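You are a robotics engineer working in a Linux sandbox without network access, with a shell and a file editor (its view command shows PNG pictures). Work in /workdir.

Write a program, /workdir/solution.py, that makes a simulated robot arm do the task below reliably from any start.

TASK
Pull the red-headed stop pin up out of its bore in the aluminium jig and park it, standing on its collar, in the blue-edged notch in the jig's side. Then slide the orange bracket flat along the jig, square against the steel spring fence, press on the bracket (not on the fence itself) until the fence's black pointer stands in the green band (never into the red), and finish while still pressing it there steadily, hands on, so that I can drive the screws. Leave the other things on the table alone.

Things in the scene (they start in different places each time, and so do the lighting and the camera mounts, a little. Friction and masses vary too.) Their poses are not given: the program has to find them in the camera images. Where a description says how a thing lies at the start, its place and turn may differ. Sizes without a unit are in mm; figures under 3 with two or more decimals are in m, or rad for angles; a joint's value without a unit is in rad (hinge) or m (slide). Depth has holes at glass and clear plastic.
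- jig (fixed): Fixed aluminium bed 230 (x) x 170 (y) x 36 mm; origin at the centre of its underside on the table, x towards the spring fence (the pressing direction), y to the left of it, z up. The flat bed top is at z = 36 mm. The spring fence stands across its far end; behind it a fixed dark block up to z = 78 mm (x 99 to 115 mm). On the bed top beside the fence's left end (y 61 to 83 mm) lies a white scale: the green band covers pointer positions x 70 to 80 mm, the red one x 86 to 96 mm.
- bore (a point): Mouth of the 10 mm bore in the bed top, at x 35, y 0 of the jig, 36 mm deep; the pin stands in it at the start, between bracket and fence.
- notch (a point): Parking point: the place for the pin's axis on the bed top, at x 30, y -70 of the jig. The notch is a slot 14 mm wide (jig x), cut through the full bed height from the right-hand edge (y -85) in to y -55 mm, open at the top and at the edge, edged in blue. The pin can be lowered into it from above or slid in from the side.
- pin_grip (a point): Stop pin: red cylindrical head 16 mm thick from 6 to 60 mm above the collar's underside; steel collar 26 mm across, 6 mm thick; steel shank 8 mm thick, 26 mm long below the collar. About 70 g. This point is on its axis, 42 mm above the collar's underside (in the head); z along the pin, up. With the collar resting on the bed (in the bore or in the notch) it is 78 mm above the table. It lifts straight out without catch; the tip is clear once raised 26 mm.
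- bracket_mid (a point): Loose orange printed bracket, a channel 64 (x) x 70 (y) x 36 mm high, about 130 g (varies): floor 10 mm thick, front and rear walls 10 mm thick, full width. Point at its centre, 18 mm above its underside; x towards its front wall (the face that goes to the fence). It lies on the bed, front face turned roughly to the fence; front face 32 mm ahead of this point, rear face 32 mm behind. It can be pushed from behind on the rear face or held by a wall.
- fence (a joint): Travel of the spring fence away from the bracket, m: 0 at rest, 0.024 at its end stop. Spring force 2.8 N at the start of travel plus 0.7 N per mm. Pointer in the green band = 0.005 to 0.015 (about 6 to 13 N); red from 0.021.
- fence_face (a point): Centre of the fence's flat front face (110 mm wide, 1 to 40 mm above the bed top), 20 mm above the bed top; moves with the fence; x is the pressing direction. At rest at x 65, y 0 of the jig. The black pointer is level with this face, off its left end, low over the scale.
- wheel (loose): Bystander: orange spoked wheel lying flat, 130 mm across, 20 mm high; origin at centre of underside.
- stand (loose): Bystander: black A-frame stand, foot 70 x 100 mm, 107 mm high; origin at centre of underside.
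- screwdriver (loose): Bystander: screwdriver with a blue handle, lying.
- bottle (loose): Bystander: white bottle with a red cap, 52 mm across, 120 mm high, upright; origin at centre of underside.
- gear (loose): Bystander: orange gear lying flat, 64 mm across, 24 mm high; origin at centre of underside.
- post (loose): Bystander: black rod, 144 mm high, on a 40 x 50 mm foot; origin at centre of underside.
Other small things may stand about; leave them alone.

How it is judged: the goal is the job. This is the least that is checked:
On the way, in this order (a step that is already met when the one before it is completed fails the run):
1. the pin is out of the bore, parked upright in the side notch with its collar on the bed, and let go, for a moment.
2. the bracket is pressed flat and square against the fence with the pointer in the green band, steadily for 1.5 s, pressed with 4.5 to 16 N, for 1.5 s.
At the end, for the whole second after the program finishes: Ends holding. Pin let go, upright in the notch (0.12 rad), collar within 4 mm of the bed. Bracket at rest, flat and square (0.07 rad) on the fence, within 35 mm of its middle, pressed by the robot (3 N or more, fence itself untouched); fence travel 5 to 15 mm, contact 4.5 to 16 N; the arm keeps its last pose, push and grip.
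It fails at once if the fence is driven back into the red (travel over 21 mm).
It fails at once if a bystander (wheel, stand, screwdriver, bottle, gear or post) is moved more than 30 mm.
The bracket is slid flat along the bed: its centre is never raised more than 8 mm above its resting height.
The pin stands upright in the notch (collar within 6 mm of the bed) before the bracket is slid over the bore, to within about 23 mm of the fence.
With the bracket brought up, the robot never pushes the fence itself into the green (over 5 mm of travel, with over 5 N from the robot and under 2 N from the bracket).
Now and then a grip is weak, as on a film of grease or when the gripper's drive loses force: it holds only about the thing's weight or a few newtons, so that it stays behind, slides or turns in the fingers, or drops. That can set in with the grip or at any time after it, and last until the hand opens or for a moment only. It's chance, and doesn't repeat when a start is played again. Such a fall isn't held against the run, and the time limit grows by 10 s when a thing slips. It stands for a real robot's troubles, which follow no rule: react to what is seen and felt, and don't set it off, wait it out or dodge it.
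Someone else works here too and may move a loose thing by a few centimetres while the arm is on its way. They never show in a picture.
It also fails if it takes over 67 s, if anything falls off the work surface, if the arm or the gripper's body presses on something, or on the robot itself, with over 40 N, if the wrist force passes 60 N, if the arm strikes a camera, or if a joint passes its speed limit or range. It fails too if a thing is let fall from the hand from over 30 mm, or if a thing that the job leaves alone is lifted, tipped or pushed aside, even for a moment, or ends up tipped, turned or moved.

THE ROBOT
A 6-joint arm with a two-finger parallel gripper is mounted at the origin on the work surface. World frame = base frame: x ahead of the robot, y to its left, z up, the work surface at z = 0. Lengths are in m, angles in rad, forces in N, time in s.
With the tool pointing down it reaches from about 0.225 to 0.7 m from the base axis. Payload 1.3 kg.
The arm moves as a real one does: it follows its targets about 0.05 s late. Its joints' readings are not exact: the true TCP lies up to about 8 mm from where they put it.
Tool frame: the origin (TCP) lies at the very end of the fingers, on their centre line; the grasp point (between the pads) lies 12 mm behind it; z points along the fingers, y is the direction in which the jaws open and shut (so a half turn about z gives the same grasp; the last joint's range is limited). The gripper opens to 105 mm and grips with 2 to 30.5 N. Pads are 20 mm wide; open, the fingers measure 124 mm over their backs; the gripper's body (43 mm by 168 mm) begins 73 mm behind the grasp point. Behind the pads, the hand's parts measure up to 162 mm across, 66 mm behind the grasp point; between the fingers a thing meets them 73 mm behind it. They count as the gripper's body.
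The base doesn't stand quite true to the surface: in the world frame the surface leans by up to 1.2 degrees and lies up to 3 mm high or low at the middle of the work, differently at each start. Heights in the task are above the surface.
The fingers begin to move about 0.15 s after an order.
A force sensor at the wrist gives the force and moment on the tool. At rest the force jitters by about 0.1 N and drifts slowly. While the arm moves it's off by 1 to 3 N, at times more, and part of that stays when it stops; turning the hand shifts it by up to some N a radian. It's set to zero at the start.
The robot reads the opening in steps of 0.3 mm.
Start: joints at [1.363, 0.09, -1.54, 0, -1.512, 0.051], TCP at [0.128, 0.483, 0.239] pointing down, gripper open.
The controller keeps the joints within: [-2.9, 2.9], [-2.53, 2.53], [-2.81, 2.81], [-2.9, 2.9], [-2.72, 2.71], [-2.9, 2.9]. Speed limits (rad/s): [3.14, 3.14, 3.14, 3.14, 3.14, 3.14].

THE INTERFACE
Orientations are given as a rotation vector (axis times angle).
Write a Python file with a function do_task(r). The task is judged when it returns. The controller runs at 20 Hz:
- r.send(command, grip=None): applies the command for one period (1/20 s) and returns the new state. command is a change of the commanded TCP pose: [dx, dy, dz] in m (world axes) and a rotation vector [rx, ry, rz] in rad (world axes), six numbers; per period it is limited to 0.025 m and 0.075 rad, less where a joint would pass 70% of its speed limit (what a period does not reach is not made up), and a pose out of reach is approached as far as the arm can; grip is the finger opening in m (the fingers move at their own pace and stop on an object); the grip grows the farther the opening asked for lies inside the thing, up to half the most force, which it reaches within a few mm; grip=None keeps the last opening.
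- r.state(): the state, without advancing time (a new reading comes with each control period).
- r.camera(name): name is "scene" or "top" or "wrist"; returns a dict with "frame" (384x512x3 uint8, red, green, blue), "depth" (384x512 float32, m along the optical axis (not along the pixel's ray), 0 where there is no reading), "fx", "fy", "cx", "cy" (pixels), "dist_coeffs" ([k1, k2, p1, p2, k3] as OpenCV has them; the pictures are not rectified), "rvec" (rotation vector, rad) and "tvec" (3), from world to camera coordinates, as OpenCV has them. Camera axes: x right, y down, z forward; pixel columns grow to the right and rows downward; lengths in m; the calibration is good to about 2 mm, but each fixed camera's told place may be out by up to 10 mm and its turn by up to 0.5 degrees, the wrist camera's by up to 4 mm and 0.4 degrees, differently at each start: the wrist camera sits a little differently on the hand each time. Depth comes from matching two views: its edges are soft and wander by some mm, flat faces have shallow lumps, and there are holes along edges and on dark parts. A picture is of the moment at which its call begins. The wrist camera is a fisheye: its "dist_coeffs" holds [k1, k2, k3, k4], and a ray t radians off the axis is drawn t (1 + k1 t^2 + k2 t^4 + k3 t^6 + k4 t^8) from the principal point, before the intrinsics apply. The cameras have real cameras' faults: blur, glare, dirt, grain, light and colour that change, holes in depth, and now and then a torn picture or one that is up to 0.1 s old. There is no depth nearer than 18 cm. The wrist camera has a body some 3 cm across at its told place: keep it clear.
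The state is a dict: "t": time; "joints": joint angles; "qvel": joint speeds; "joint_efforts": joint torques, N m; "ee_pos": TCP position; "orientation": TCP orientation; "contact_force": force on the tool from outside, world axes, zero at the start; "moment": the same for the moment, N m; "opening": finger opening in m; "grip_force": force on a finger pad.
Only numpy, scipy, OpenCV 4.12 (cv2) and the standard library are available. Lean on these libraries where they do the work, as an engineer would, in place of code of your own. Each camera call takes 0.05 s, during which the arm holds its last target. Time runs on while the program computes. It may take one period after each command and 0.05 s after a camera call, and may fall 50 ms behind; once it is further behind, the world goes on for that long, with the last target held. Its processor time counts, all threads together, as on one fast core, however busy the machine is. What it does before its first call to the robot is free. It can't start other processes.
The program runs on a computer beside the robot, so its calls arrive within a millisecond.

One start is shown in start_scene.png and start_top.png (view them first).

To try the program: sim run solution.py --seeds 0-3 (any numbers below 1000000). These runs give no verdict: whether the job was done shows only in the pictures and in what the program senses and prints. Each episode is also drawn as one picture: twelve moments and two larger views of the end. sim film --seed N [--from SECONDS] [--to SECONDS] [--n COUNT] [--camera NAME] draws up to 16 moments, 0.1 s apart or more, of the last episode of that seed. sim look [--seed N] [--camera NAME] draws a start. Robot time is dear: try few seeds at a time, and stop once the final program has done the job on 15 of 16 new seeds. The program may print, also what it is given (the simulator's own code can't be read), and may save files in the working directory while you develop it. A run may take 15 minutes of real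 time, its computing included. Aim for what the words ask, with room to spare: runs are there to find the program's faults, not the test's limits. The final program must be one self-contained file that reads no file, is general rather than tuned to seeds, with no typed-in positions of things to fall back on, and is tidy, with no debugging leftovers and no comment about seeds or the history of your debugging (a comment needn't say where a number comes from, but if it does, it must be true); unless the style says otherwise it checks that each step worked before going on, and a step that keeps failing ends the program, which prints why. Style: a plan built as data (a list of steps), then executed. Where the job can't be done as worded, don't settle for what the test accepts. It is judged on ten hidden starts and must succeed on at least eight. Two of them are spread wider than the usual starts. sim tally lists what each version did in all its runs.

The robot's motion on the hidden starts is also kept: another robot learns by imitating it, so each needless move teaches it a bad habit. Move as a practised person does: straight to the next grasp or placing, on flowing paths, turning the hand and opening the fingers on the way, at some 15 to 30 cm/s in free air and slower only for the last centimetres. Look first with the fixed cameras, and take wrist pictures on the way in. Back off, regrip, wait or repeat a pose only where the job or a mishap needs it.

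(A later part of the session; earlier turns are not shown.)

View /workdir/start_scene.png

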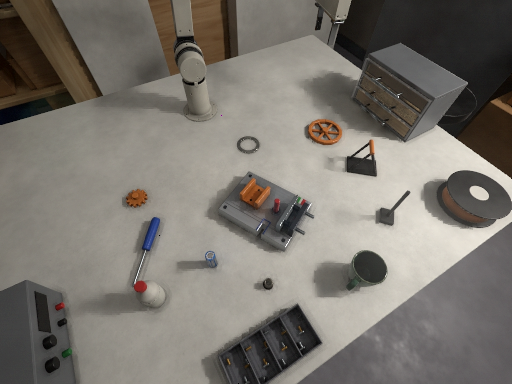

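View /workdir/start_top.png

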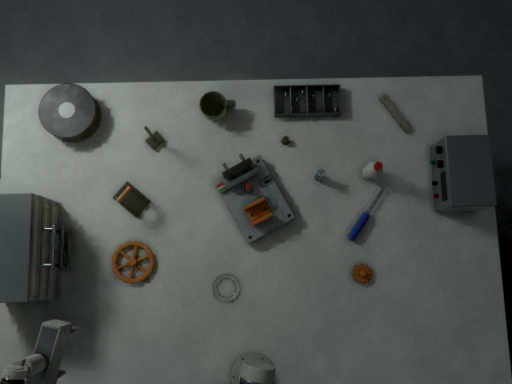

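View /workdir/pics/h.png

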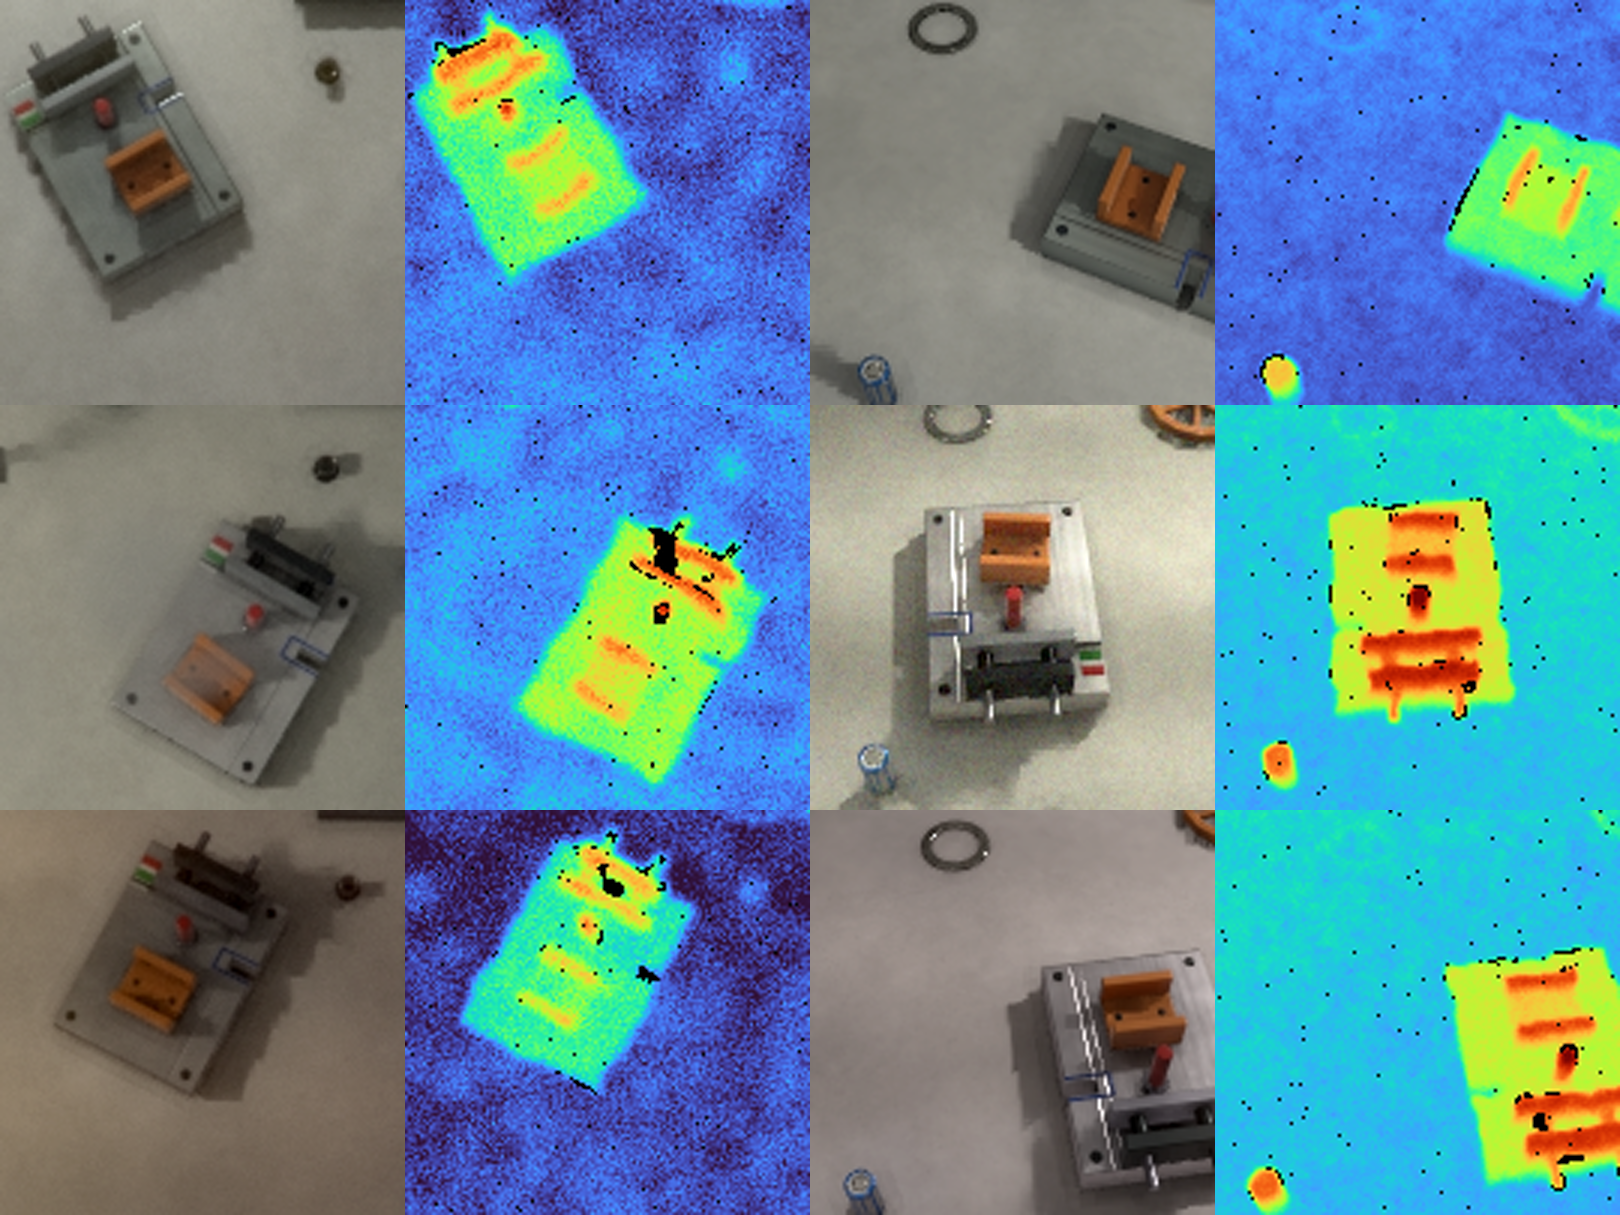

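```bash
cd /workdir; cat > dev/lib.py <<'E'
import numpy as np, cv2
from scipy.spatial.transform import Rotation as Rot
def Kmat(c): return np.array([[c['fx'],0,c['cx']],[0,c['fy'],c['cy']],[0,0,1]])
def cloud(c,step=1):
    u,v=np.meshgrid(np.arange(0,512.,step),np.arange(0,384.,step))
    px=np.stack([u,v],-1).reshape(-1,1,2)
    und=cv2.fisheye.undistortPoints if len(c['dist_coeffs'])==4 else cv2.undistortPoints
    n=und(px,Kmat(c),c['dist_coeffs']).reshape(-1,2)
    d=c['depth'][::step,::step].ravel()
    P=np.c_[n,np.ones(len(n))]*d[:,None]
    return ((P-c['tvec'])@Rot.from_rotvec(c['rvec']).as_matrix())[d>0]
def jig_height(x,y):
    h=np.where((abs(x)<.115)&(abs(y)<.085),.036,0.)
    h=np.where((x>.065)&(x<.115)&(abs(y)<.055),.066,h)
    return h
CELL=.005
def coarse(c):
    P=cloud(c)
    P=P[(P[:,0]>.1)&(P[:,0]<.85)&(abs(P[:,1])<.55)&(abs(P[:,2])<.2)]
    S=P[::15];A=np.c_[S[:,:2],np.ones(len(S))];k=np.array([0,0,np.median(S[:,2])])
    for tol in(.025,.012,.008):
        m=abs(S[:,2]-A@k)<tol;k=np.linalg.lstsq(A[m],S[m,2],rcond=None)[0]
    h=P[:,2]-P[:,:2]@k[:2]-k[2]
    i=((P[:,1]+.55)/CELL).astype(int)*150+((P[:,0]-.1)/CELL).astype(int)
    n=np.bincount(i,minlength=220*150).reshape(220,150).astype(np.float32)
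    s=np.bincount(i,np.clip(h,0,.08),220*150).reshape(220,150).astype(np.float32)
    H=cv2.GaussianBlur(s,(0,0),.8)/(cv2.GaussianBlur(n,(0,0),.8)+1e-3)
    g=np.arange(-32,33)*CELL;X,Y=np.meshgrid(g,g)
    def tr(a):
        x=X*np.cos(a)+Y*np.sin(a);y=-X*np.sin(a)+Y*np.cos(a)
        T=cv2.GaussianBlur(jig_height(x,y).astype(np.float32),(0,0),.8)
        _,v,_,l=cv2.minMaxLoc(cv2.matchTemplate(H,T,cv2.TM_CCOEFF_NORMED))
        return v,a,.1+(l[0]+32.5)*CELL,-.55+(l[1]+32.5)*CELL
    b=max(tr(a) for a in np.radians(np.arange(-180,180,10)))
    b=max(tr(b[1]+a) for a in np.radians(np.arange(-6,7,1.5)))
    return b,k
E
cat > dev/v3.py <<'E'
import sys,glob,pickle,time;sys.path.insert(0,'dev')
from lib import *
for f in sorted(glob.glob('data/g_*.pkl')):
    d=pickle.load(open(f,'rb'))
    for n in('top','scene'):
        t=time.process_time();b,k=coarse(d[n]);print(n,np.round(b,3),np.round(k,4),round(time.process_time()-t,3))
E
python dev/v3.py
cat dev/lib.py > dev/probe.py; cat >> dev/probe.py <<'E'
import pickle,time
def do_task(r):
    out={'top':r.camera('top'),'scene':r.camera('scene'),'w':[]}
    (v,a,x,y),k=coarse(out['top']);out['coarse']=(x,y,a)
    s=r.state();cur=[s['ee_pos'].copy(),Rot.from_rotvec(s['orientation'])]
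    Rj=Rot.from_euler('z',a);Rt=Rj*Rot.from_euler('x',np.pi)
    def go(p,T,grip=None,shots=()):
        p=Rj.apply(p)+[x,y,0];n=int(T*20);p0,R0=cur;dr=(Rt*R0.inv()).as_rotvec();l=0
        for i in range(1,n+1):
            u=i/n;u=u*u*(3-2*u);s=r.send(np.r_[(p-p0)*(u-l),dr*(u-l)],grip);l=u
            if i in shots: out['w'].append((r.state(),r.camera('wrist')))
        cur[:]=p,Rt
    def shot():
        for _ in range(5):r.send(np.zeros(6))
        out['w'].append((r.state(),r.camera('wrist')));print(r.state()['ee_pos']-cur[0],r.state()['contact_force'])
    go([.0,0,.20],2.8,.06,(40,46,52));shot()
    go([.035,0,.15],.8);shot()
    go([.035,0,.11],.8);shot()
    go([.03,-.07,.11],.8);shot()
    go([-.08,0,.11],.8,.04);shot()
    pickle.dump(out,open('/workdir/data/p_%d.pkl'%int(time.time()*1000),'wb'))
E
sim run dev/probe.py --seeds 0-2
cat > dev/v4.py <<'E'
import pickle,glob,cv2,numpy as np
fs=sorted(glob.glob('data/p_*.pkl'))
rows=[np.hstack([w[1]['frame'][...,::-1] for w in [pickle.load(open(f,'rb'))['w'][i] for i in (3,5,7)]]) for f in fs]
cv2.imwrite('pics/w.png',np.vstack(rows))
E
python dev/v4.py
```

View /workdir/pics/w.png

```text
top [0.929 0.471 0.652 0.122] [-0.0193  0.0073  0.0067] 0.374
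scene [0.932 0.471 0.652 0.107] [-0.0145  0.0037  0.0036] 0.336
top [ 0.945 -0.524  0.548 -0.028] [-0.0019  0.0131  0.0031] 0.336
scene [ 0.945 -0.55   0.528 -0.028] [-0.0056  0.0177  0.0168] 0.318
top [ 0.939 -0.445  0.648  0.068] [-0.0146 -0.0033 -0.0033] 0.334
scene [ 0.946 -0.445  0.638  0.073] [-0.0162 -0.0023  0.0199] 0.335
top [ 0.942  0.096  0.588 -0.023] [ 0.0177 -0.0002 -0.0031] 0.335
scene [ 0.94   0.122  0.578 -0.008] [ 0.0224  0.0035 -0.0165] 0.306
top [ 0.944 -0.445  0.598  0.037] [0.0073 0.0152 0.0019] 0.337
scene [ 0.94  -0.445  0.572  0.047] [ 0.0041  0.0225 -0.0061] 0.335
top [ 0.948 -0.253  0.532 -0.053] [-0.001   0.0173 -0.0118] 0.332
scene [ 0.941 -0.201  0.522 -0.047] [-0.0038  0.0141  0.001 ] 0.319
top [ 0.923 -0.323  0.582  0.172] [ 0.0165  0.0161 -0.0092] 0.322
scene [ 0.912 -0.297  0.572  0.178] [0.0049 0.0187 0.0013] 0.318
top [0.93  0.297 0.617 0.222] [-0.0079 -0.0015  0.0081] 0.305
scene [0.908 0.323 0.617 0.227] [-0.0021 -0.007  -0.0055] 0.291
top [ 0.942 -0.148  0.652  0.057] [-0.0135 -0.0028  0.017 ] 0.32
scene [ 0.944 -0.122  0.652  0.068] [-0.0108  0.0049  0.0149] 0.322
top [ 0.916  0.297  0.632 -0.018] [-0.0121 -0.0082  0.0015] 0.305
scene [ 0.937  0.297  0.608 -0.013] [-0.0105 -0.0002  0.0025] 0.305
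seed 0: ran (9.05 s)
  peaks (forces smoothed over 0.04 s; joint_speed as a share of its limit): {'wrist_N': 2.24, 'joint_speed': 0.28}
  printed:
    [2.89200899e-05 5.69568245e-04 1.25899792e-03] [ 4.12374868 -7.74649586 -0.06899066]
    [0.00016149 0.00047262 0.00061908] [ 3.95364959 -7.51597559 -0.21972224]
    [5.84304225e-05 4.85797196e-04 9.64528150e-04] [ 3.81030157 -7.79786297  0.16756699]
    [-5.38839790e-05  1.04521913e-04  1.44195204e-03] [ 3.93444182 -7.5916857  -0.09288647]
    [-5.98264683e-05  1.16405558e-03  1.49943193e-03] [ 4.18514924 -7.3932763  -0.21139161]
seed 1: ran (9.05 s)
  peaks (forces smoothed over 0.04 s; joint_speed as a share of its limit): {'wrist_N': 2.15, 'joint_speed': 0.36}
  printed:
    [-1.96046122e-05  4.36463653e-04  1.56200897e-03] [-3.04787537 -0.57421858  0.02088456]
    [0.0001572  0.00070161 0.00035781] [-3.04210093 -0.56106438 -0.21440228]
    [6.61098464e-05 6.82815996e-04 1.01318577e-03] [-2.86721968 -0.32567314  0.15034059]
    [ 0.00032638 -0.00010211  0.00093968] [-2.90083206 -0.37363444 -0.07829146]
    [0.00079106 0.00033199 0.00065591] [-2.75982013 -0.87867239  0.40370325]
seed 2: ran (9.05 s)
  peaks (forces smoothed over 0.04 s; joint_speed as a share of its limit): {'wrist_N': 2.18, 'joint_speed': 0.25}
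  printed:
    [-5.34285785e-05  5.34854823e-04  1.35335516e-03] [-1.74887339 -0.90223751  0.23800272]
    [0.00015989 0.00043999 0.00055326] [-1.92789428 -0.57162337  0.43973565]
    [6.77725834e-05 4.88187062e-04 9.42612629e-04] [-2.27356344 -0.67052481  0.06963947]
    [-5.65878932e-06  4.01485284e-05  1.48838171e-03] [-2.07101998 -0.74591057 -0.29113139]
    [-6.16289436e-05  1.14014021e-03  1.50096817e-03] [-2.28752849 -0.73172784 -0.29456016]
seed 0 drawn, picture: /workdir/pics/film_13_0.png
seed 1 drawn, picture: /workdir/pics/film_13_1.png
seed 2 drawn, picture: /workdir/pics/film_13_2.png
3 run
```

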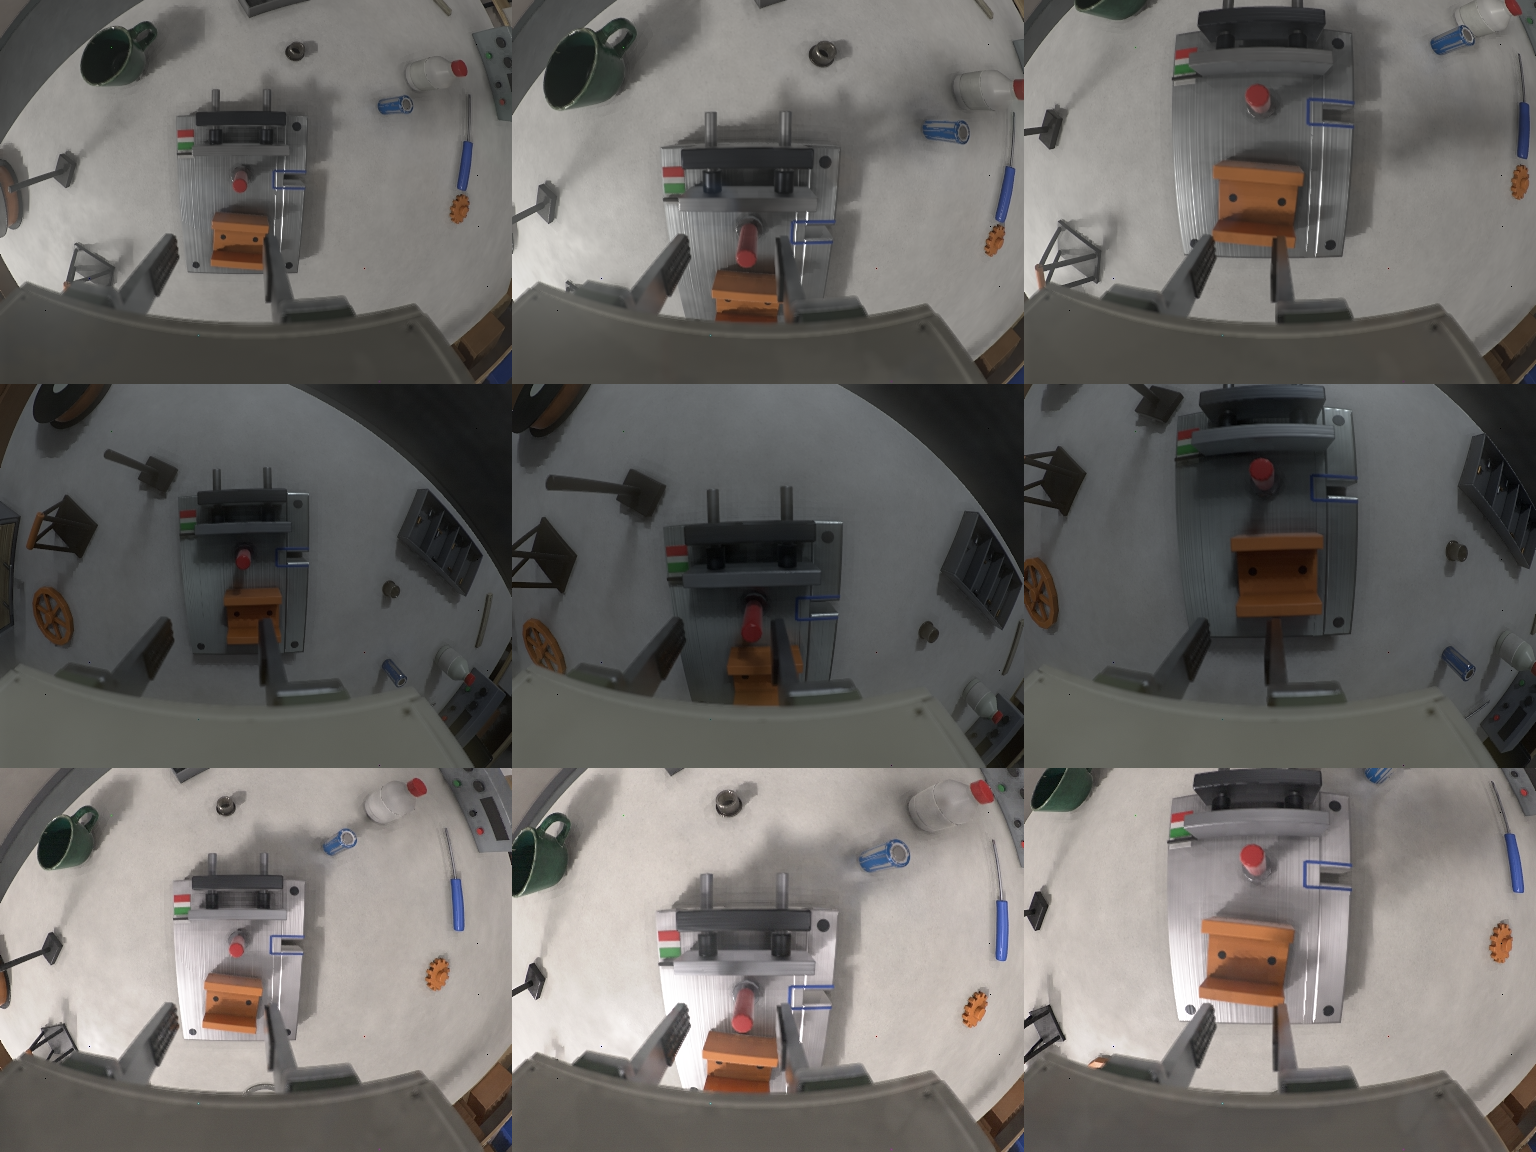

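```bash
cd /workdir; cat > dev/v5.py <<'E'
import sys,glob,pickle,time;sys.path.insert(0,'dev')
from lib import *
def proj(c,P):
    return cv2.fisheye.projectPoints(P.reshape(-1,1,3),c['rvec'],c['tvec'],Kmat(c),c['dist_coeffs'])[0].reshape(P.shape[:-1]+(2,)).astype(np.float32)
rows=[]
for f in sorted(glob.glob('data/p_*.pkl')):
    d=pickle.load(open(f,'rb'));x,y,a=d['coarse'];Rj=Rot.from_euler('z',a).as_matrix();row=[]
    for i,(s,c) in enumerate(d['w']):
        P=(cloud(c)-[x,y,0])@Rj
        m=(abs(P[:,0])<.1)&(abs(P[:,1])<.075)&(abs(P[:,2]-.036)<.015)
        S=P[m];A=np.c_[S[:,:2],np.ones(len(S))];k=np.array([0,0,np.median(S[:,2])])
        for tol in(.006,.004,.002):
            m=abs(S[:,2]-A@k)<tol;k=np.linalg.lstsq(A[m],S[m,2],rcond=None)[0]
        T=P[(abs(P[:,0])<.2)&(abs(P[:,1])<.2)&(abs(P[:,2])<.015)];B=np.c_[T[:,:2],np.ones(len(T))];kt=np.array([0,0,np.median(T[:,2])])
        for tol in(.006,.004,.002):
            mm=abs(T[:,2]-B@kt)<tol;kt=np.linalg.lstsq(B[mm],T[mm,2],rcond=None)[0]
        print(i,np.round(s['ee_pos'],3),np.round(k,4),m.sum(),np.round(kt,4))
        if i in(3,7):
            X,Y=np.meshgrid(np.arange(.135,-.135,-.0005),np.arange(.1,-.1,-.0005),indexing='ij')
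            G=np.dstack([X,Y,k[0]*X+k[1]*Y+k[2]])@Rj.T+[x,y,0]
            uv=proj(c,G);row.append(cv2.remap(c['frame'][...,::-1],uv,None,cv2.INTER_CUBIC))
            h=P[:,2]-P[:,:2]@k[:2]-k[2];Hm=np.zeros((512*384));Hm[c['depth'].ravel()>0]=h+.04
            Hm=cv2.applyColorMap(np.clip(Hm.reshape(384,512)/.11*255,0,255).astype(np.uint8),cv2.COLORMAP_TURBO)
            row.append(cv2.remap(Hm,uv,None,cv2.INTER_NEAREST))
    rows.append(np.hstack(row))
cv2.imwrite('pics/o.png',np.vstack(rows))
E
python dev/v5.py
```

View /workdir/pics/o.png

```text
0 [0.493 0.134 0.211] [0.0075 0.0203 0.0421] 8676 [0.0054 0.0204 0.0059]
1 [0.55  0.082 0.207] [0.0075 0.0203 0.042 ] 10051 [0.0057 0.0194 0.0057]
2 [0.586 0.048 0.203] [0.0082 0.0197 0.0418] 9506 [0.006  0.0187 0.0056]
3 [0.597 0.038 0.201] [0.008  0.0192 0.0418] 9095 [0.0059 0.0185 0.0056]
4 [0.629 0.023 0.151] [0.0095 0.0198 0.0418] 8791 [0.006  0.0182 0.0055]
5 [0.629 0.023 0.111] [0.0086 0.0194 0.0418] 9920 [0.006  0.0181 0.0056]
6 [ 0.594 -0.039  0.111] [0.0086 0.0185 0.0418] 9770 [0.0068 0.0173 0.0056]
7 [0.525 0.073 0.111] [0.0071 0.0195 0.0421] 18498 [0.0055 0.019  0.0059]
0 [0.537 0.2   0.212] [-0.0042  0.0093  0.0407] 7883 [-0.0059  0.0097  0.0045]
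1 [0.599 0.158 0.207] [-0.0042  0.0098  0.0409] 8793 [-0.0058  0.0087  0.0048]
2 [0.64  0.13  0.204] [-0.0034  0.0087  0.041 ] 8733 [-0.0058  0.0082  0.0049]
3 [0.652 0.123 0.201] [-0.0037  0.0085  0.041 ] 8884 [-0.0057  0.0079  0.0049]
4 [0.684 0.139 0.15 ] [-0.0033  0.0088  0.0409] 9501 [-0.0057  0.0082  0.0047]
5 [0.684 0.139 0.111] [-0.0028  0.0092  0.0409] 10991 [-0.0058  0.0081  0.0047]
6 [0.711 0.074 0.111] [-0.0043  0.0083  0.0411] 8877 [-0.0061  0.007   0.0049]
7 [0.582 0.086 0.11 ] [-0.0048  0.0076  0.0412] 16731 [-0.0055  0.0076  0.0051]
0 [0.453 0.084 0.21 ] [-0.0008  0.0239  0.0454] 8696 [-0.0023  0.0233  0.0092]
1 [0.504 0.023 0.206] [0.0018 0.0231 0.0459] 10305 [-0.0002  0.0227  0.0097]
2 [ 0.538 -0.016  0.203] [0.0033 0.0223 0.0461] 9771 [0.0012 0.0222 0.0099]
3 [ 0.548 -0.027  0.201] [0.0039 0.0219 0.0461] 9242 [0.0016 0.0223 0.0099]
4 [ 0.578 -0.045  0.151] [0.0042 0.0226 0.046 ] 9131 [0.0017 0.022  0.0098]
5 [ 0.578 -0.045  0.111] [0.0038 0.023  0.046 ] 10350 [0.0018 0.0219 0.0098]
6 [ 0.538 -0.103  0.111] [0.0037 0.022  0.0466] 10525 [0.0024 0.0207 0.0104]
7 [0.478 0.014 0.111] [0.0019 0.0227 0.0461] 17945 [0.0011 0.0226 0.0099]
```

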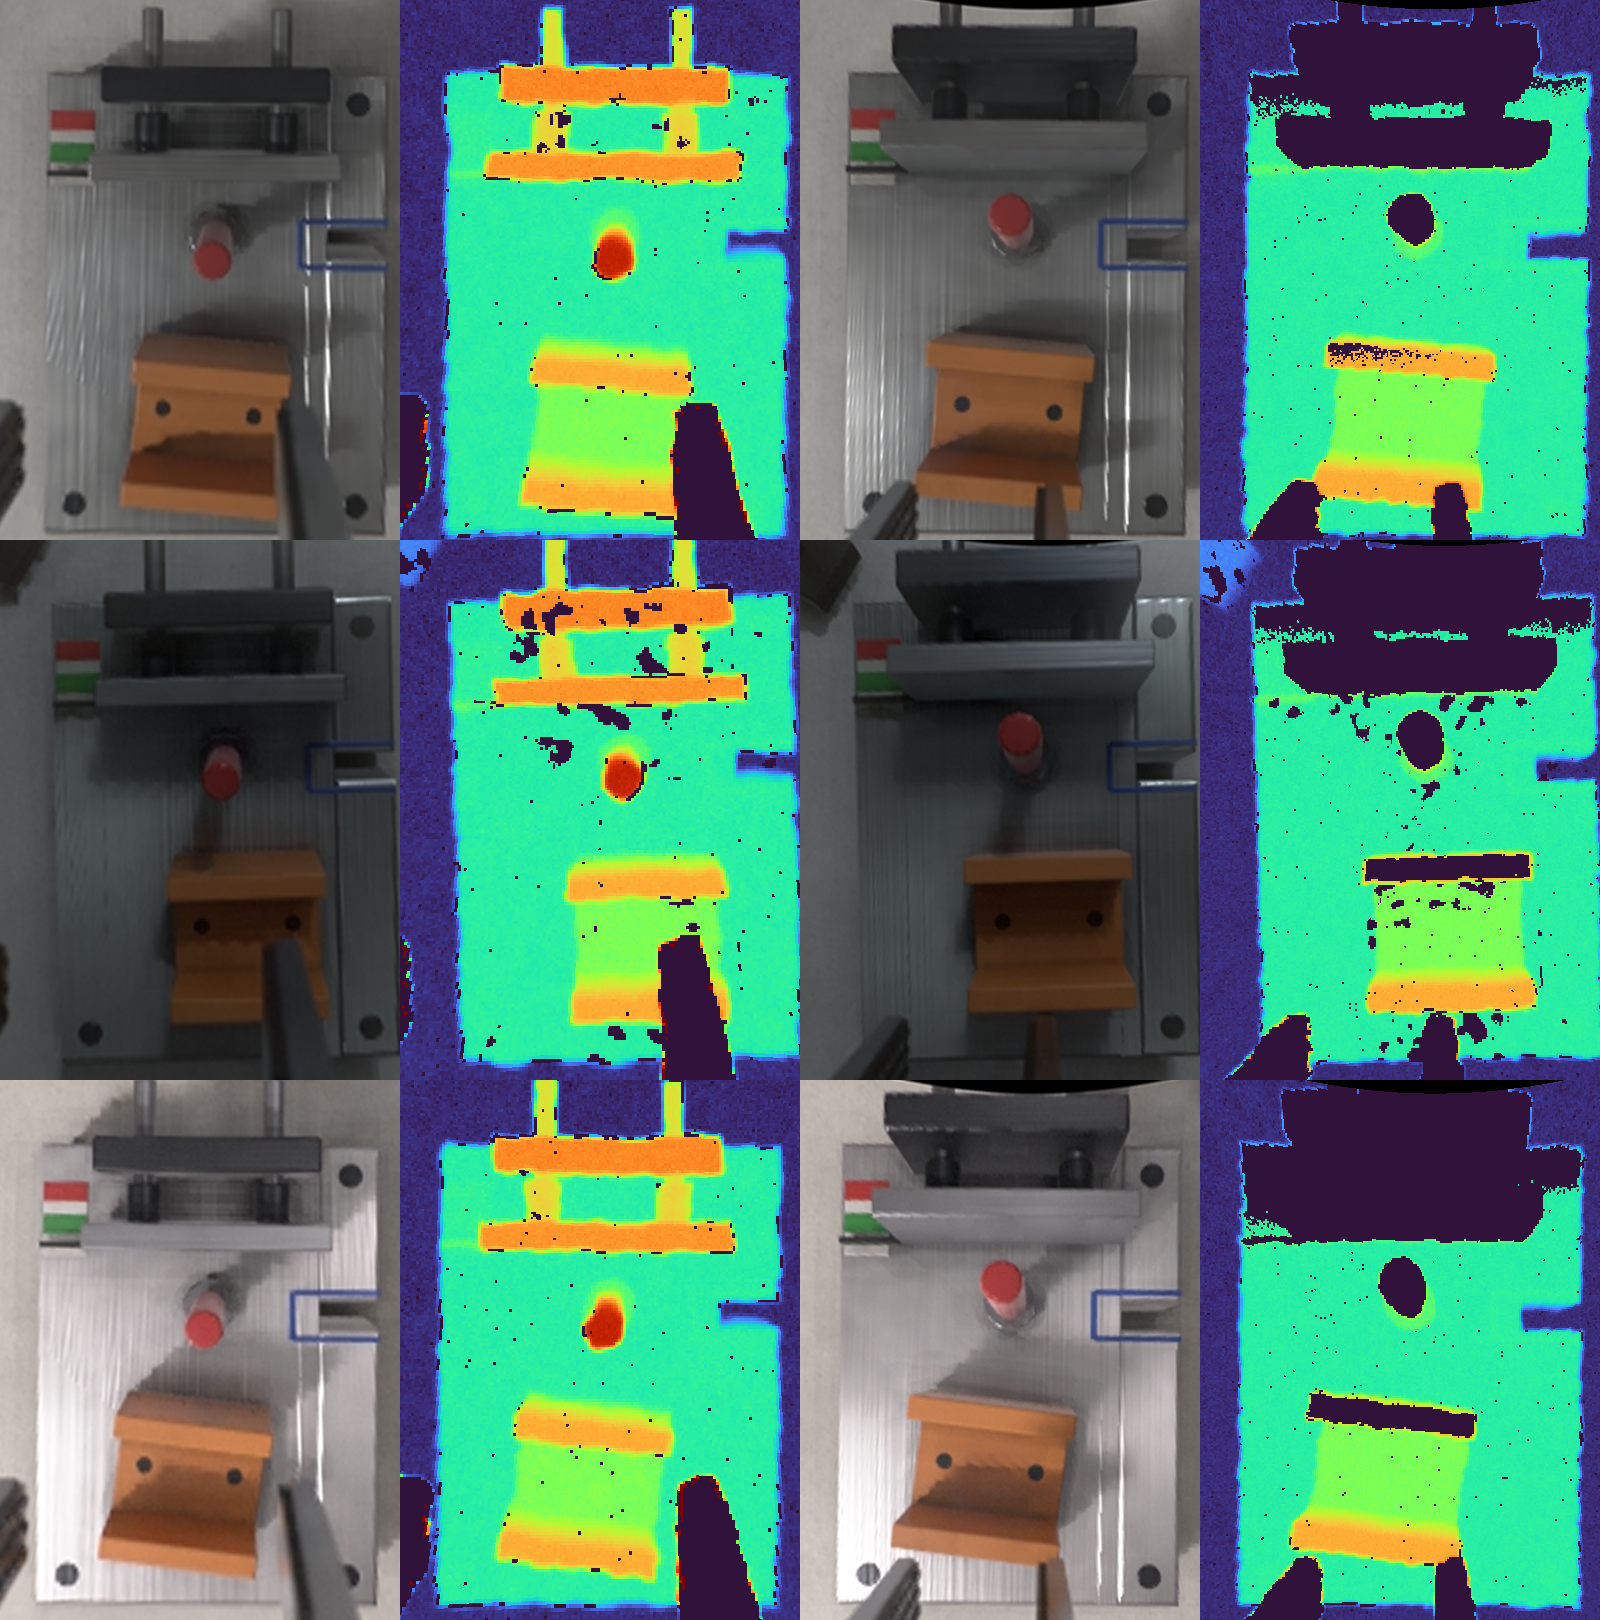

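```bash
cd /workdir; cat > dev/perc.py <<'E'
import functools
import cv2
import numpy as np
from scipy.spatial.transform import Rotation as Rot

cv2.setNumThreads(1)
BED_HEIGHT = 0.036
BRACKET_SIZE = np.array([0.064, 0.070, 0.036])

class Frame:
    def __init__(self, rot, pos):
        self.rot, self.pos = rot, np.array(pos, float)
    @staticmethod
    def planar(x, y, z=0.0, yaw=0.0):
        return Frame(Rot.from_rotvec([0, 0, yaw]), [x, y, z])
    def __matmul__(self, other):
        if isinstance(other, Frame):
            return Frame(self.rot * other.rot, self @ other.pos)
        return np.asarray(other) @ self.rot.as_matrix().T + self.pos
    def inv(self):
        return Frame(self.rot.inv(), -self.rot.inv().apply(self.pos))
    @property
    def yaw(self):
        m = self.rot.as_matrix()
        return np.arctan2(m[1, 0], m[0, 0])

@functools.cache
def pixel_rays(fx, fy, cx, cy, dist):
    u, v = np.meshgrid(np.arange(0, 512.0, 2), np.arange(0, 384.0, 2))
    undistort = cv2.fisheye.undistortPoints if len(dist) == 4 else cv2.undistortPoints
    k = np.array([[fx, 0, cx], [0, fy, cy], [0, 0, 1]])
    xy = undistort(np.dstack([u, v]).reshape(-1, 1, 2), k, np.array(dist)).reshape(-1, 2)
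    return np.c_[xy, np.ones(len(xy))]

class Picture:
    def __init__(self, raw):
        self.rgb, self.depth = raw["frame"], raw["depth"]
        self.lens = raw["fx"], raw["fy"], raw["cx"], raw["cy"], tuple(raw["dist_coeffs"])
        self.k=np.array([[raw['fx'], 0, raw['cx']], [0, raw['fy'], raw['cy']], [0, 0, 1]]);self.dist=np.array(raw['dist_coeffs'])
        self.pose = Frame(Rot.from_rotvec(raw["rvec"]), raw["tvec"]).inv()
    def cloud(self, frame):
        d = self.depth[::2, ::2].ravel()
        return frame.inv() @ self.pose @ (pixel_rays(*self.lens) * d[:, None])[d > 0]
    def project(self, frame, pts):
        p = self.pose.inv() @ frame @ np.reshape(pts,(-1,3))
        uv = cv2.fisheye.distortPoints((p[:, :2] / p[:, 2:])[:, None], self.k, self.dist)
        return uv.reshape(np.shape(pts)[:-1] + (2,)).astype(np.float32)

def fit_plane(pts, tolerances):
    a = np.c_[pts[:, :2], np.ones(len(pts))]
    k = np.array([0, 0, np.median(pts[:, 2])])
    for tol in tolerances:
        near = abs(pts[:, 2] - a @ k) < tol
        k = np.linalg.lstsq(a[near], pts[near, 2], rcond=None)[0]
    return Frame(Rot.from_rotvec([k[1], -k[0], 0]), [0, 0, k[2]])

def height_map(pts, half, cell):
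    n = 2 * half + 1
    ij = np.rint(pts[:, :2] / cell).astype(int) + half
    inside = np.all((ij >= 0) & (ij < n), axis=1)
    idx = ij[inside, 1] * n + ij[inside, 0]
    z = np.clip(pts[inside, 2], -BED_HEIGHT, 0.042)
    count, total = (cv2.GaussianBlur(np.bincount(idx, w, n * n).reshape(n, n).astype(np.float32), (0, 0), 1.0) for w in (None, z))
    seen = count > 0.05
    return np.where(seen, total / np.maximum(count, 1e-6), -BED_HEIGHT/2).astype(np.float32), seen

JIG_BLOCKS=[(-.115,.115,-.085,.085,0.),(.023,.037,-.085,-.055,-.036),(.065,.076,-.055,.055,.04),(.099,.115,-.05,.05,.042)]
def jig_model(half, cell, yaw=0.0):
    g = (np.arange(4*(2*half+1))-4*half-1.5) * cell/4
    gx, gy = np.meshgrid(g, g)
    x, y = gx * np.cos(yaw) + gy * np.sin(yaw), gy * np.cos(yaw) - gx * np.sin(yaw)
    z = np.full(x.shape, -BED_HEIGHT, np.float32)
    for x0, x1, y0, y1, top in JIG_BLOCKS:
        z[(x > x0) & (x < x1) & (y > y0) & (y < y1)] = top
    return cv2.GaussianBlur(cv2.resize(z,None,fx=.25,fy=.25,interpolation=cv2.INTER_AREA), (0, 0), 1.0)
FINE=.002
FM=jig_model(66,FINE)[66-52:66+53]
def refine_jig(pic, jig, dbg=None):
    pts = pic.cloud(jig)
    pts = pts[np.all(abs(pts[:, :2]) < 0.18, axis=1)]
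    bed = pts[(abs(pts[:, 0]) < 0.10) & (abs(pts[:, 1]) < 0.075) & (abs(pts[:, 2]) < 0.025)]
    level = fit_plane(bed, (0.005, 0.003, 0.0015))
    pts = level.inv() @ pts
    heights, seen = height_map(pts, 85, FINE)
    _,_,_,corner=cv2.minMaxLoc(cv2.matchTemplate(heights,FM,cv2.TM_CCOEFF_NORMED))
    warp=np.float32([[1,0,corner[0]],[0,1,corner[1]]])
    g=(np.arange(171)-85)*FINE;X,Y=np.meshgrid(g,g)
    loose=(abs(Y)<.07)&(X>-.105)&(X<.052)&(heights>.003)
    heights[loose]=0
    score,warp=cv2.findTransformECC(FM,heights,warp,cv2.MOTION_EUCLIDEAN,(3,20,1e-4),seen.astype(np.uint8),3)
    x,y=(warp@[66,52,1]-85)*FINE
    if dbg is not None: dbg.append(heights)
    return jig@level@Frame.planar(x,y,0,np.arctan2(warp[1,0],warp[0,0])),score
E
cat > dev/v6.py <<'E'
import sys,glob,pickle,time;sys.path.insert(0,'dev')
from perc import *
np.set_printoptions(suppress=True,precision=2,linewidth=200)
acc=[];accH=[];ims=[]
for f in sorted(glob.glob('data/p_*.pkl')):
    d=pickle.load(open(f,'rb'));x,y,a=d['coarse'];j0=Frame.planar(x,y,.04,a)
    ref=refine_jig(Picture(d['w'][3][1]),j0)[0]
    for i,(s,c) in enumerate(d['w'][:6]):
        t=time.process_time();p=Picture(c);j,sc=refine_jig(p,j0);dt=time.process_time()-t
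        e=ref.inv()@j
        X,Y=np.meshgrid(np.arange(.135,-.135,-.0005),np.arange(.1,-.1,-.0005),indexing='ij')
        o=cv2.remap(p.rgb,p.project(j,np.dstack([X,Y,0*X])),None,cv2.INTER_CUBIC).astype(float)+5
        ch=o/o.sum(2,keepdims=True);ch-=np.median(ch,axis=(0,1))
        b=np.clip(ch[...,2]-ch[...,0]-.06,0,None)*(abs(X-.03)<.02)*(abs(Y+.065)<.03)
        g=np.clip(ch[...,1]-.04,0,None)*(abs(X-.075)<.015)*(abs(Y-.072)<.02)
        print(i,e.pos*1e3,np.degrees(e.yaw).round(2),round(sc,3),round(dt,3),'blue',np.array([(b*X).sum(),(b*Y).sum()])/b.sum()*1e3,'green',np.array([(g*X).sum(),(g*Y).sum()])/g.sum()*1e3)
        if i==3: accH.append(height_map(p.cloud(j),135,.001)[0])
    ims.append(np.hstack([w[1]['frame'][...,::-1] for w in d['w'][:3]]))
H=np.median(accH,0)
print(H[135+15,135+55:135+125]*1e3);print(H[135+45:135+65,135+70]*1e3);print(H[135+40:135+65,135+107]*1e3);print(H[135-65:135-40,135+107]*1e3)
cv2.imwrite('pics/w.png',np.vstack(ims))
E
python dev/v6.py
```

```text
0 [-0.13 -0.52  0.37] 0.51 0.904 0.013 blue [ 30.11 -60.71] green [74.44 70.35]
1 [0.62 0.97 0.19] 0.67 0.893 0.113 blue [ 29.54 -59.  ] green [72.96 70.45]
2 [-0.12  0.55  0.07] 0.87 0.916 0.049 blue [ 28.34 -58.77] green [73.13 72.39]
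3 [0. 0. 0.] 0.0 0.922 0.048 blue [ 29.14 -58.38] green [71.8  74.63]
4 [-1.29 -0.6  -0.04] 0.49 0.915 0.052 blue [ 28.53 -58.7 ] green [73.41 73.91]
5 [-0.9  -0.75  0.05] 0.37 0.878 0.077 blue [ 28.82 -58.77] green [72.93 73.91]
0 [-0.69  1.4  -0.29] 0.48 0.917 0.061 blue [ 27.51 -59.51] green [73.55 69.8 ]
1 [ 0.    2.14 -0.11] 0.1 0.907 0.049 blue [ 28.19 -59.36] green [72.68 70.39]
2 [-0.28  1.58 -0.05] -0.13 0.908 0.047 blue [ 28.41 -58.06] green [72.8  72.24]
3 [0. 0. 0.] 0.0 0.911 0.049 blue [ 28.38 -55.86] green [72.66 74.66]
4 [-1.82  0.15 -0.14] -0.63 0.917 0.05 blue [ 30.7  -55.14] green [73.44 74.47]
5 [-2.47 -0.38 -0.14] -0.13 0.897 0.052 blue [ 30.86 -55.7 ] green [74.74 74.19]
0 [-1.06  1.81 -0.64] 0.48 0.918 0.034 blue [ 32.63 -61.9 ] green [75.6  70.15]
1 [ 0.6   3.11 -0.14] 0.74 0.894 0.097 blue [ 29.94 -58.83] green [73.62 69.83]
2 [ 0.11  1.86 -0.01] 0.37 0.916 0.047 blue [ 29.08 -55.97] green [73.38 73.47]
3 [0. 0. 0.] 0.0 0.923 0.063 blue [ 29.53 -54.74] green [72.87 76.36]
4 [-1.1   0.79 -0.1 ] -0.19 0.917 0.049 blue [ 30.88 -57.75] green [73.61 74.52]
5 [-1.48 -0.38 -0.12] -0.34 0.898 0.065 blue [ 32.52 -58.29] green [73.93 75.66]
[ -0.01  -0.99  -1.35  -0.57   2.74 -18.   -18.   -18.    34.25  34.46  36.31  39.49  39.45  39.42  39.91  40.33  40.11  39.29  37.31  30.39  22.32  14.     5.2    1.68   0.33   0.33  -0.07  -0.39
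  -0.48  -0.67  -0.57  -0.47  -0.17  -0.13  -0.35  -0.53  -0.37   0.11   0.77   3.9   10.79  19.02  29.38  36.9   39.83  41.18  41.63  41.75  41.31  41.4   41.53  41.84  41.83  41.73  41.64  41.35
  40.29  39.98  39.96 -18.   -18.   -18.   -18.    -5.96  -8.44  -8.56 -18.   -18.   -18.   -35.91]
[ 39.5   39.59  39.64  39.54  39.68  39.7   39.61  39.74  39.86  39.77  38.69  37.24  35.71  33.49  27.68 -18.   -18.   -18.   -18.   -18.  ]
[ 41.16  41.51  41.63  41.71  41.79  41.85  41.7   41.59  41.42  41.31  40.92  40.78 -18.    31.91 -18.   -18.   -18.   -18.   -18.   -18.   -18.   -18.   -18.    -0.35  -0.36]
[ -0.28  -0.26  -0.12   0.4    0.48   0.17  -0.29  -0.35   0.02   0.13   0.13   5.82   5.94 -18.   -18.   -18.   -18.   -18.    35.38  38.71  40.05  41.32  41.83  41.7   41.4 ]
```

```bash
cd /workdir; cat > dev/v7.py <<'E'
import sys,glob,pickle,time;sys.path.insert(0,'dev')
from perc import *
np.set_printoptions(suppress=True,precision=2,linewidth=200)
acc=[]
for f in sorted(glob.glob('data/p_*.pkl')):
    d=pickle.load(open(f,'rb'));x,y,a=d['coarse'];j0=Frame.planar(x,y,.04,a)
    j=refine_jig(Picture(d['w'][3][1]),j0)[0]
    for i in (2,3):
        p=Picture(d['w'][i][1])
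        X,Y=np.meshgrid(np.arange(.125,-.12501,-.00025),np.arange(.1,-.10001,-.00025),indexing='ij')
        def rect(j): return cv2.remap(p.rgb,p.project(j,np.dstack([X,Y,0*X])),None,cv2.INTER_CUBIC).astype(np.float32)
        o=rect(j).mean(2);S=np.array([(.1,-.07),(-.1,.07),(-.1,-.07)]);F=[]
        t=np.ones((73,73),np.float32);cv2.circle(t,(36,36),24,0,-1);t=cv2.GaussianBlur(t,(0,0),3)
        m=np.pad(cv2.matchTemplate(o,t,cv2.TM_CCOEFF_NORMED),36)
        for sx,sy in S:
            k=np.argmax(m*(np.hypot(X-sx,Y-sy)<.008));F.append((X.flat[k],Y.flat[k]));
        F=np.array(F);print(F.ravel()*1e3,np.linalg.norm(F-np.roll(F,1,0),axis=1)*1e3)
        if i==3 and len(acc)<3:
            r,_=Rot.align_vectors(np.c_[F-F.mean(0),[0,0,0]],np.c_[S-S.mean(0),[0,0,0]])
            jj=j@Frame(r,np.r_[F.mean(0),0]-r.apply(np.r_[S.mean(0),0]));acc.append(rect(jj))
o=np.mean(acc[1:],0)
im=np.clip(o[...,::-1]*1.4,0,255).astype(np.uint8).copy()
for k in range(-120,121,10):
    for l in range(-90,91,10): cv2.circle(im,(400-4*l,500-4*k),1,(0,255,255),-1)
cv2.imwrite('pics/o.png',im)
b=(o[...,2]-o[...,0])/o.sum(2)
print('blue x',[(round(X[i,0]*1e3,1),round(b[i,660:720].mean(),2)) for i in range(316,444,4)])
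print('blue y',[(round(Y[0,i]*1e3,1),round(b[360:400,i].mean(),2)) for i in range(556,610,4)])
g=(o[...,1]-o[...,0])/o.sum(2)
print('g x',[(round(X[i,0]*1e3,1),round(g[i,90:130].mean(),2)) for i in range(100,240,4)])
print('g y',[(round(Y[0,i]*1e3,1),round(g[190:210,i].mean(),2)) for i in range(52,170,4)])
E
python dev/v7.py | sed 's/np.float[0-9]*//g'
```

View /workdir/pics/o.png

```text
[  98.5   -68.5  -104.25   69.25 -102.5   -71.25] [201.02 245.12 140.51]
[  98.5   -68.25 -104.     69.25 -102.25  -71.25] [200.77 244.77 140.51]
[  98.    -68.5  -103.25   70.75 -102.25  -69.5 ] [200.25 244.73 140.25]
[  98.    -68.   -103.     70.5  -102.    -69.75] [200.01 244.1  140.25]
[  99.5   -67.   -102.75   71.   -101.25  -69.25] [200.76 244.84 140.26]
[  99.25  -66.75 -102.5    71.25 -101.    -69.5 ] [200.27 244.43 140.76]
blue x [((46.0), (-0.0)), ((45.0), (0.01)), ((44.0), (0.04)), ((43.0), (0.11)), ((42.0), (0.19)), ((41.0), (0.17)), ((40.0), (0.09)), ((39.0), (0.03)), ((38.0), (0.0)), ((37.0), (-0.02)), ((36.0), (-0.02)), ((35.0), (-0.03)), ((34.0), (-0.03)), ((33.0), (-0.03)), ((32.0), (-0.03)), ((31.0), (-0.03)), ((30.0), (-0.02)), ((29.0), (-0.02)), ((28.0), (-0.01)), ((27.0), (-0.01)), ((26.0), (-0.01)), ((25.0), (-0.01)), ((24.0), (-0.0)), ((23.0), (0.01)), ((22.0), (0.01)), ((21.0), (0.04)), ((20.0), (0.09)), ((19.0), (0.17)), ((18.0), (0.17)), ((17.0), (0.08)), ((16.0), (0.02)), ((15.0), (0.0))]
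blue y [((-39.0), (0.03)), ((-40.0), (0.1)), ((-41.0), (0.22)), ((-42.0), (0.23)), ((-43.0), (0.09)), ((-44.0), (0.02)), ((-45.0), (0.0)), ((-46.0), (-0.0)), ((-47.0), (-0.0)), ((-48.0), (-0.0)), ((-49.0), (-0.0)), ((-50.0), (-0.0)), ((-51.0), (-0.0)), ((-52.0), (-0.0))]
g x [((100.0), (-0.0)), ((99.0), (-0.01)), ((98.0), (-0.03)), ((97.0), (-0.08)), ((96.0), (-0.18)), ((95.0), (-0.28)), ((94.0), (-0.33)), ((93.0), (-0.33)), ((92.0), (-0.33)), ((91.0), (-0.33)), ((90.0), (-0.33)), ((89.0), (-0.33)), ((88.0), (-0.27)), ((87.0), (-0.14)), ((86.0), (-0.05)), ((85.0), (-0.02)), ((84.0), (-0.01)), ((83.0), (-0.0)), ((82.0), (0.0)), ((81.0), (0.02)), ((80.0), (0.07)), ((79.0), (0.16)), ((78.0), (0.2)), ((77.0), (0.21)), ((76.0), (0.21)), ((75.0), (0.21)), ((74.0), (0.2)), ((73.0), (0.2)), ((72.0), (0.17)), ((71.0), (0.1)), ((70.0), (0.04)), ((69.0), (0.01)), ((68.0), (-0.0)), ((67.0), (-0.0)), ((66.0), (-0.01))]
g y [((87.0), (-0.01)), ((86.0), (-0.01)), ((85.0), (0.0)), ((84.0), (0.03)), ((83.0), (0.1)), ((82.0), (0.16)), ((81.0), (0.2)), ((80.0), (0.2)), ((79.0), (0.2)), ((78.0), (0.21)), ((77.0), (0.21)), ((76.0), (0.2)), ((75.0), (0.2)), ((74.0), (0.21)), ((73.0), (0.21)), ((72.0), (0.2)), ((71.0), (0.2)), ((70.0), (0.2)), ((69.0), (0.2)), ((68.0), (0.21)), ((67.0), (0.21)), ((66.0), (0.19)), ((65.0), (0.14)), ((64.0), (0.1)), ((63.0), (0.06)), ((62.0), (0.03)), ((61.0), (0.01)), ((60.0), (0.0)), ((59.0), (-0.0)), ((58.0), (-0.0))]
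```

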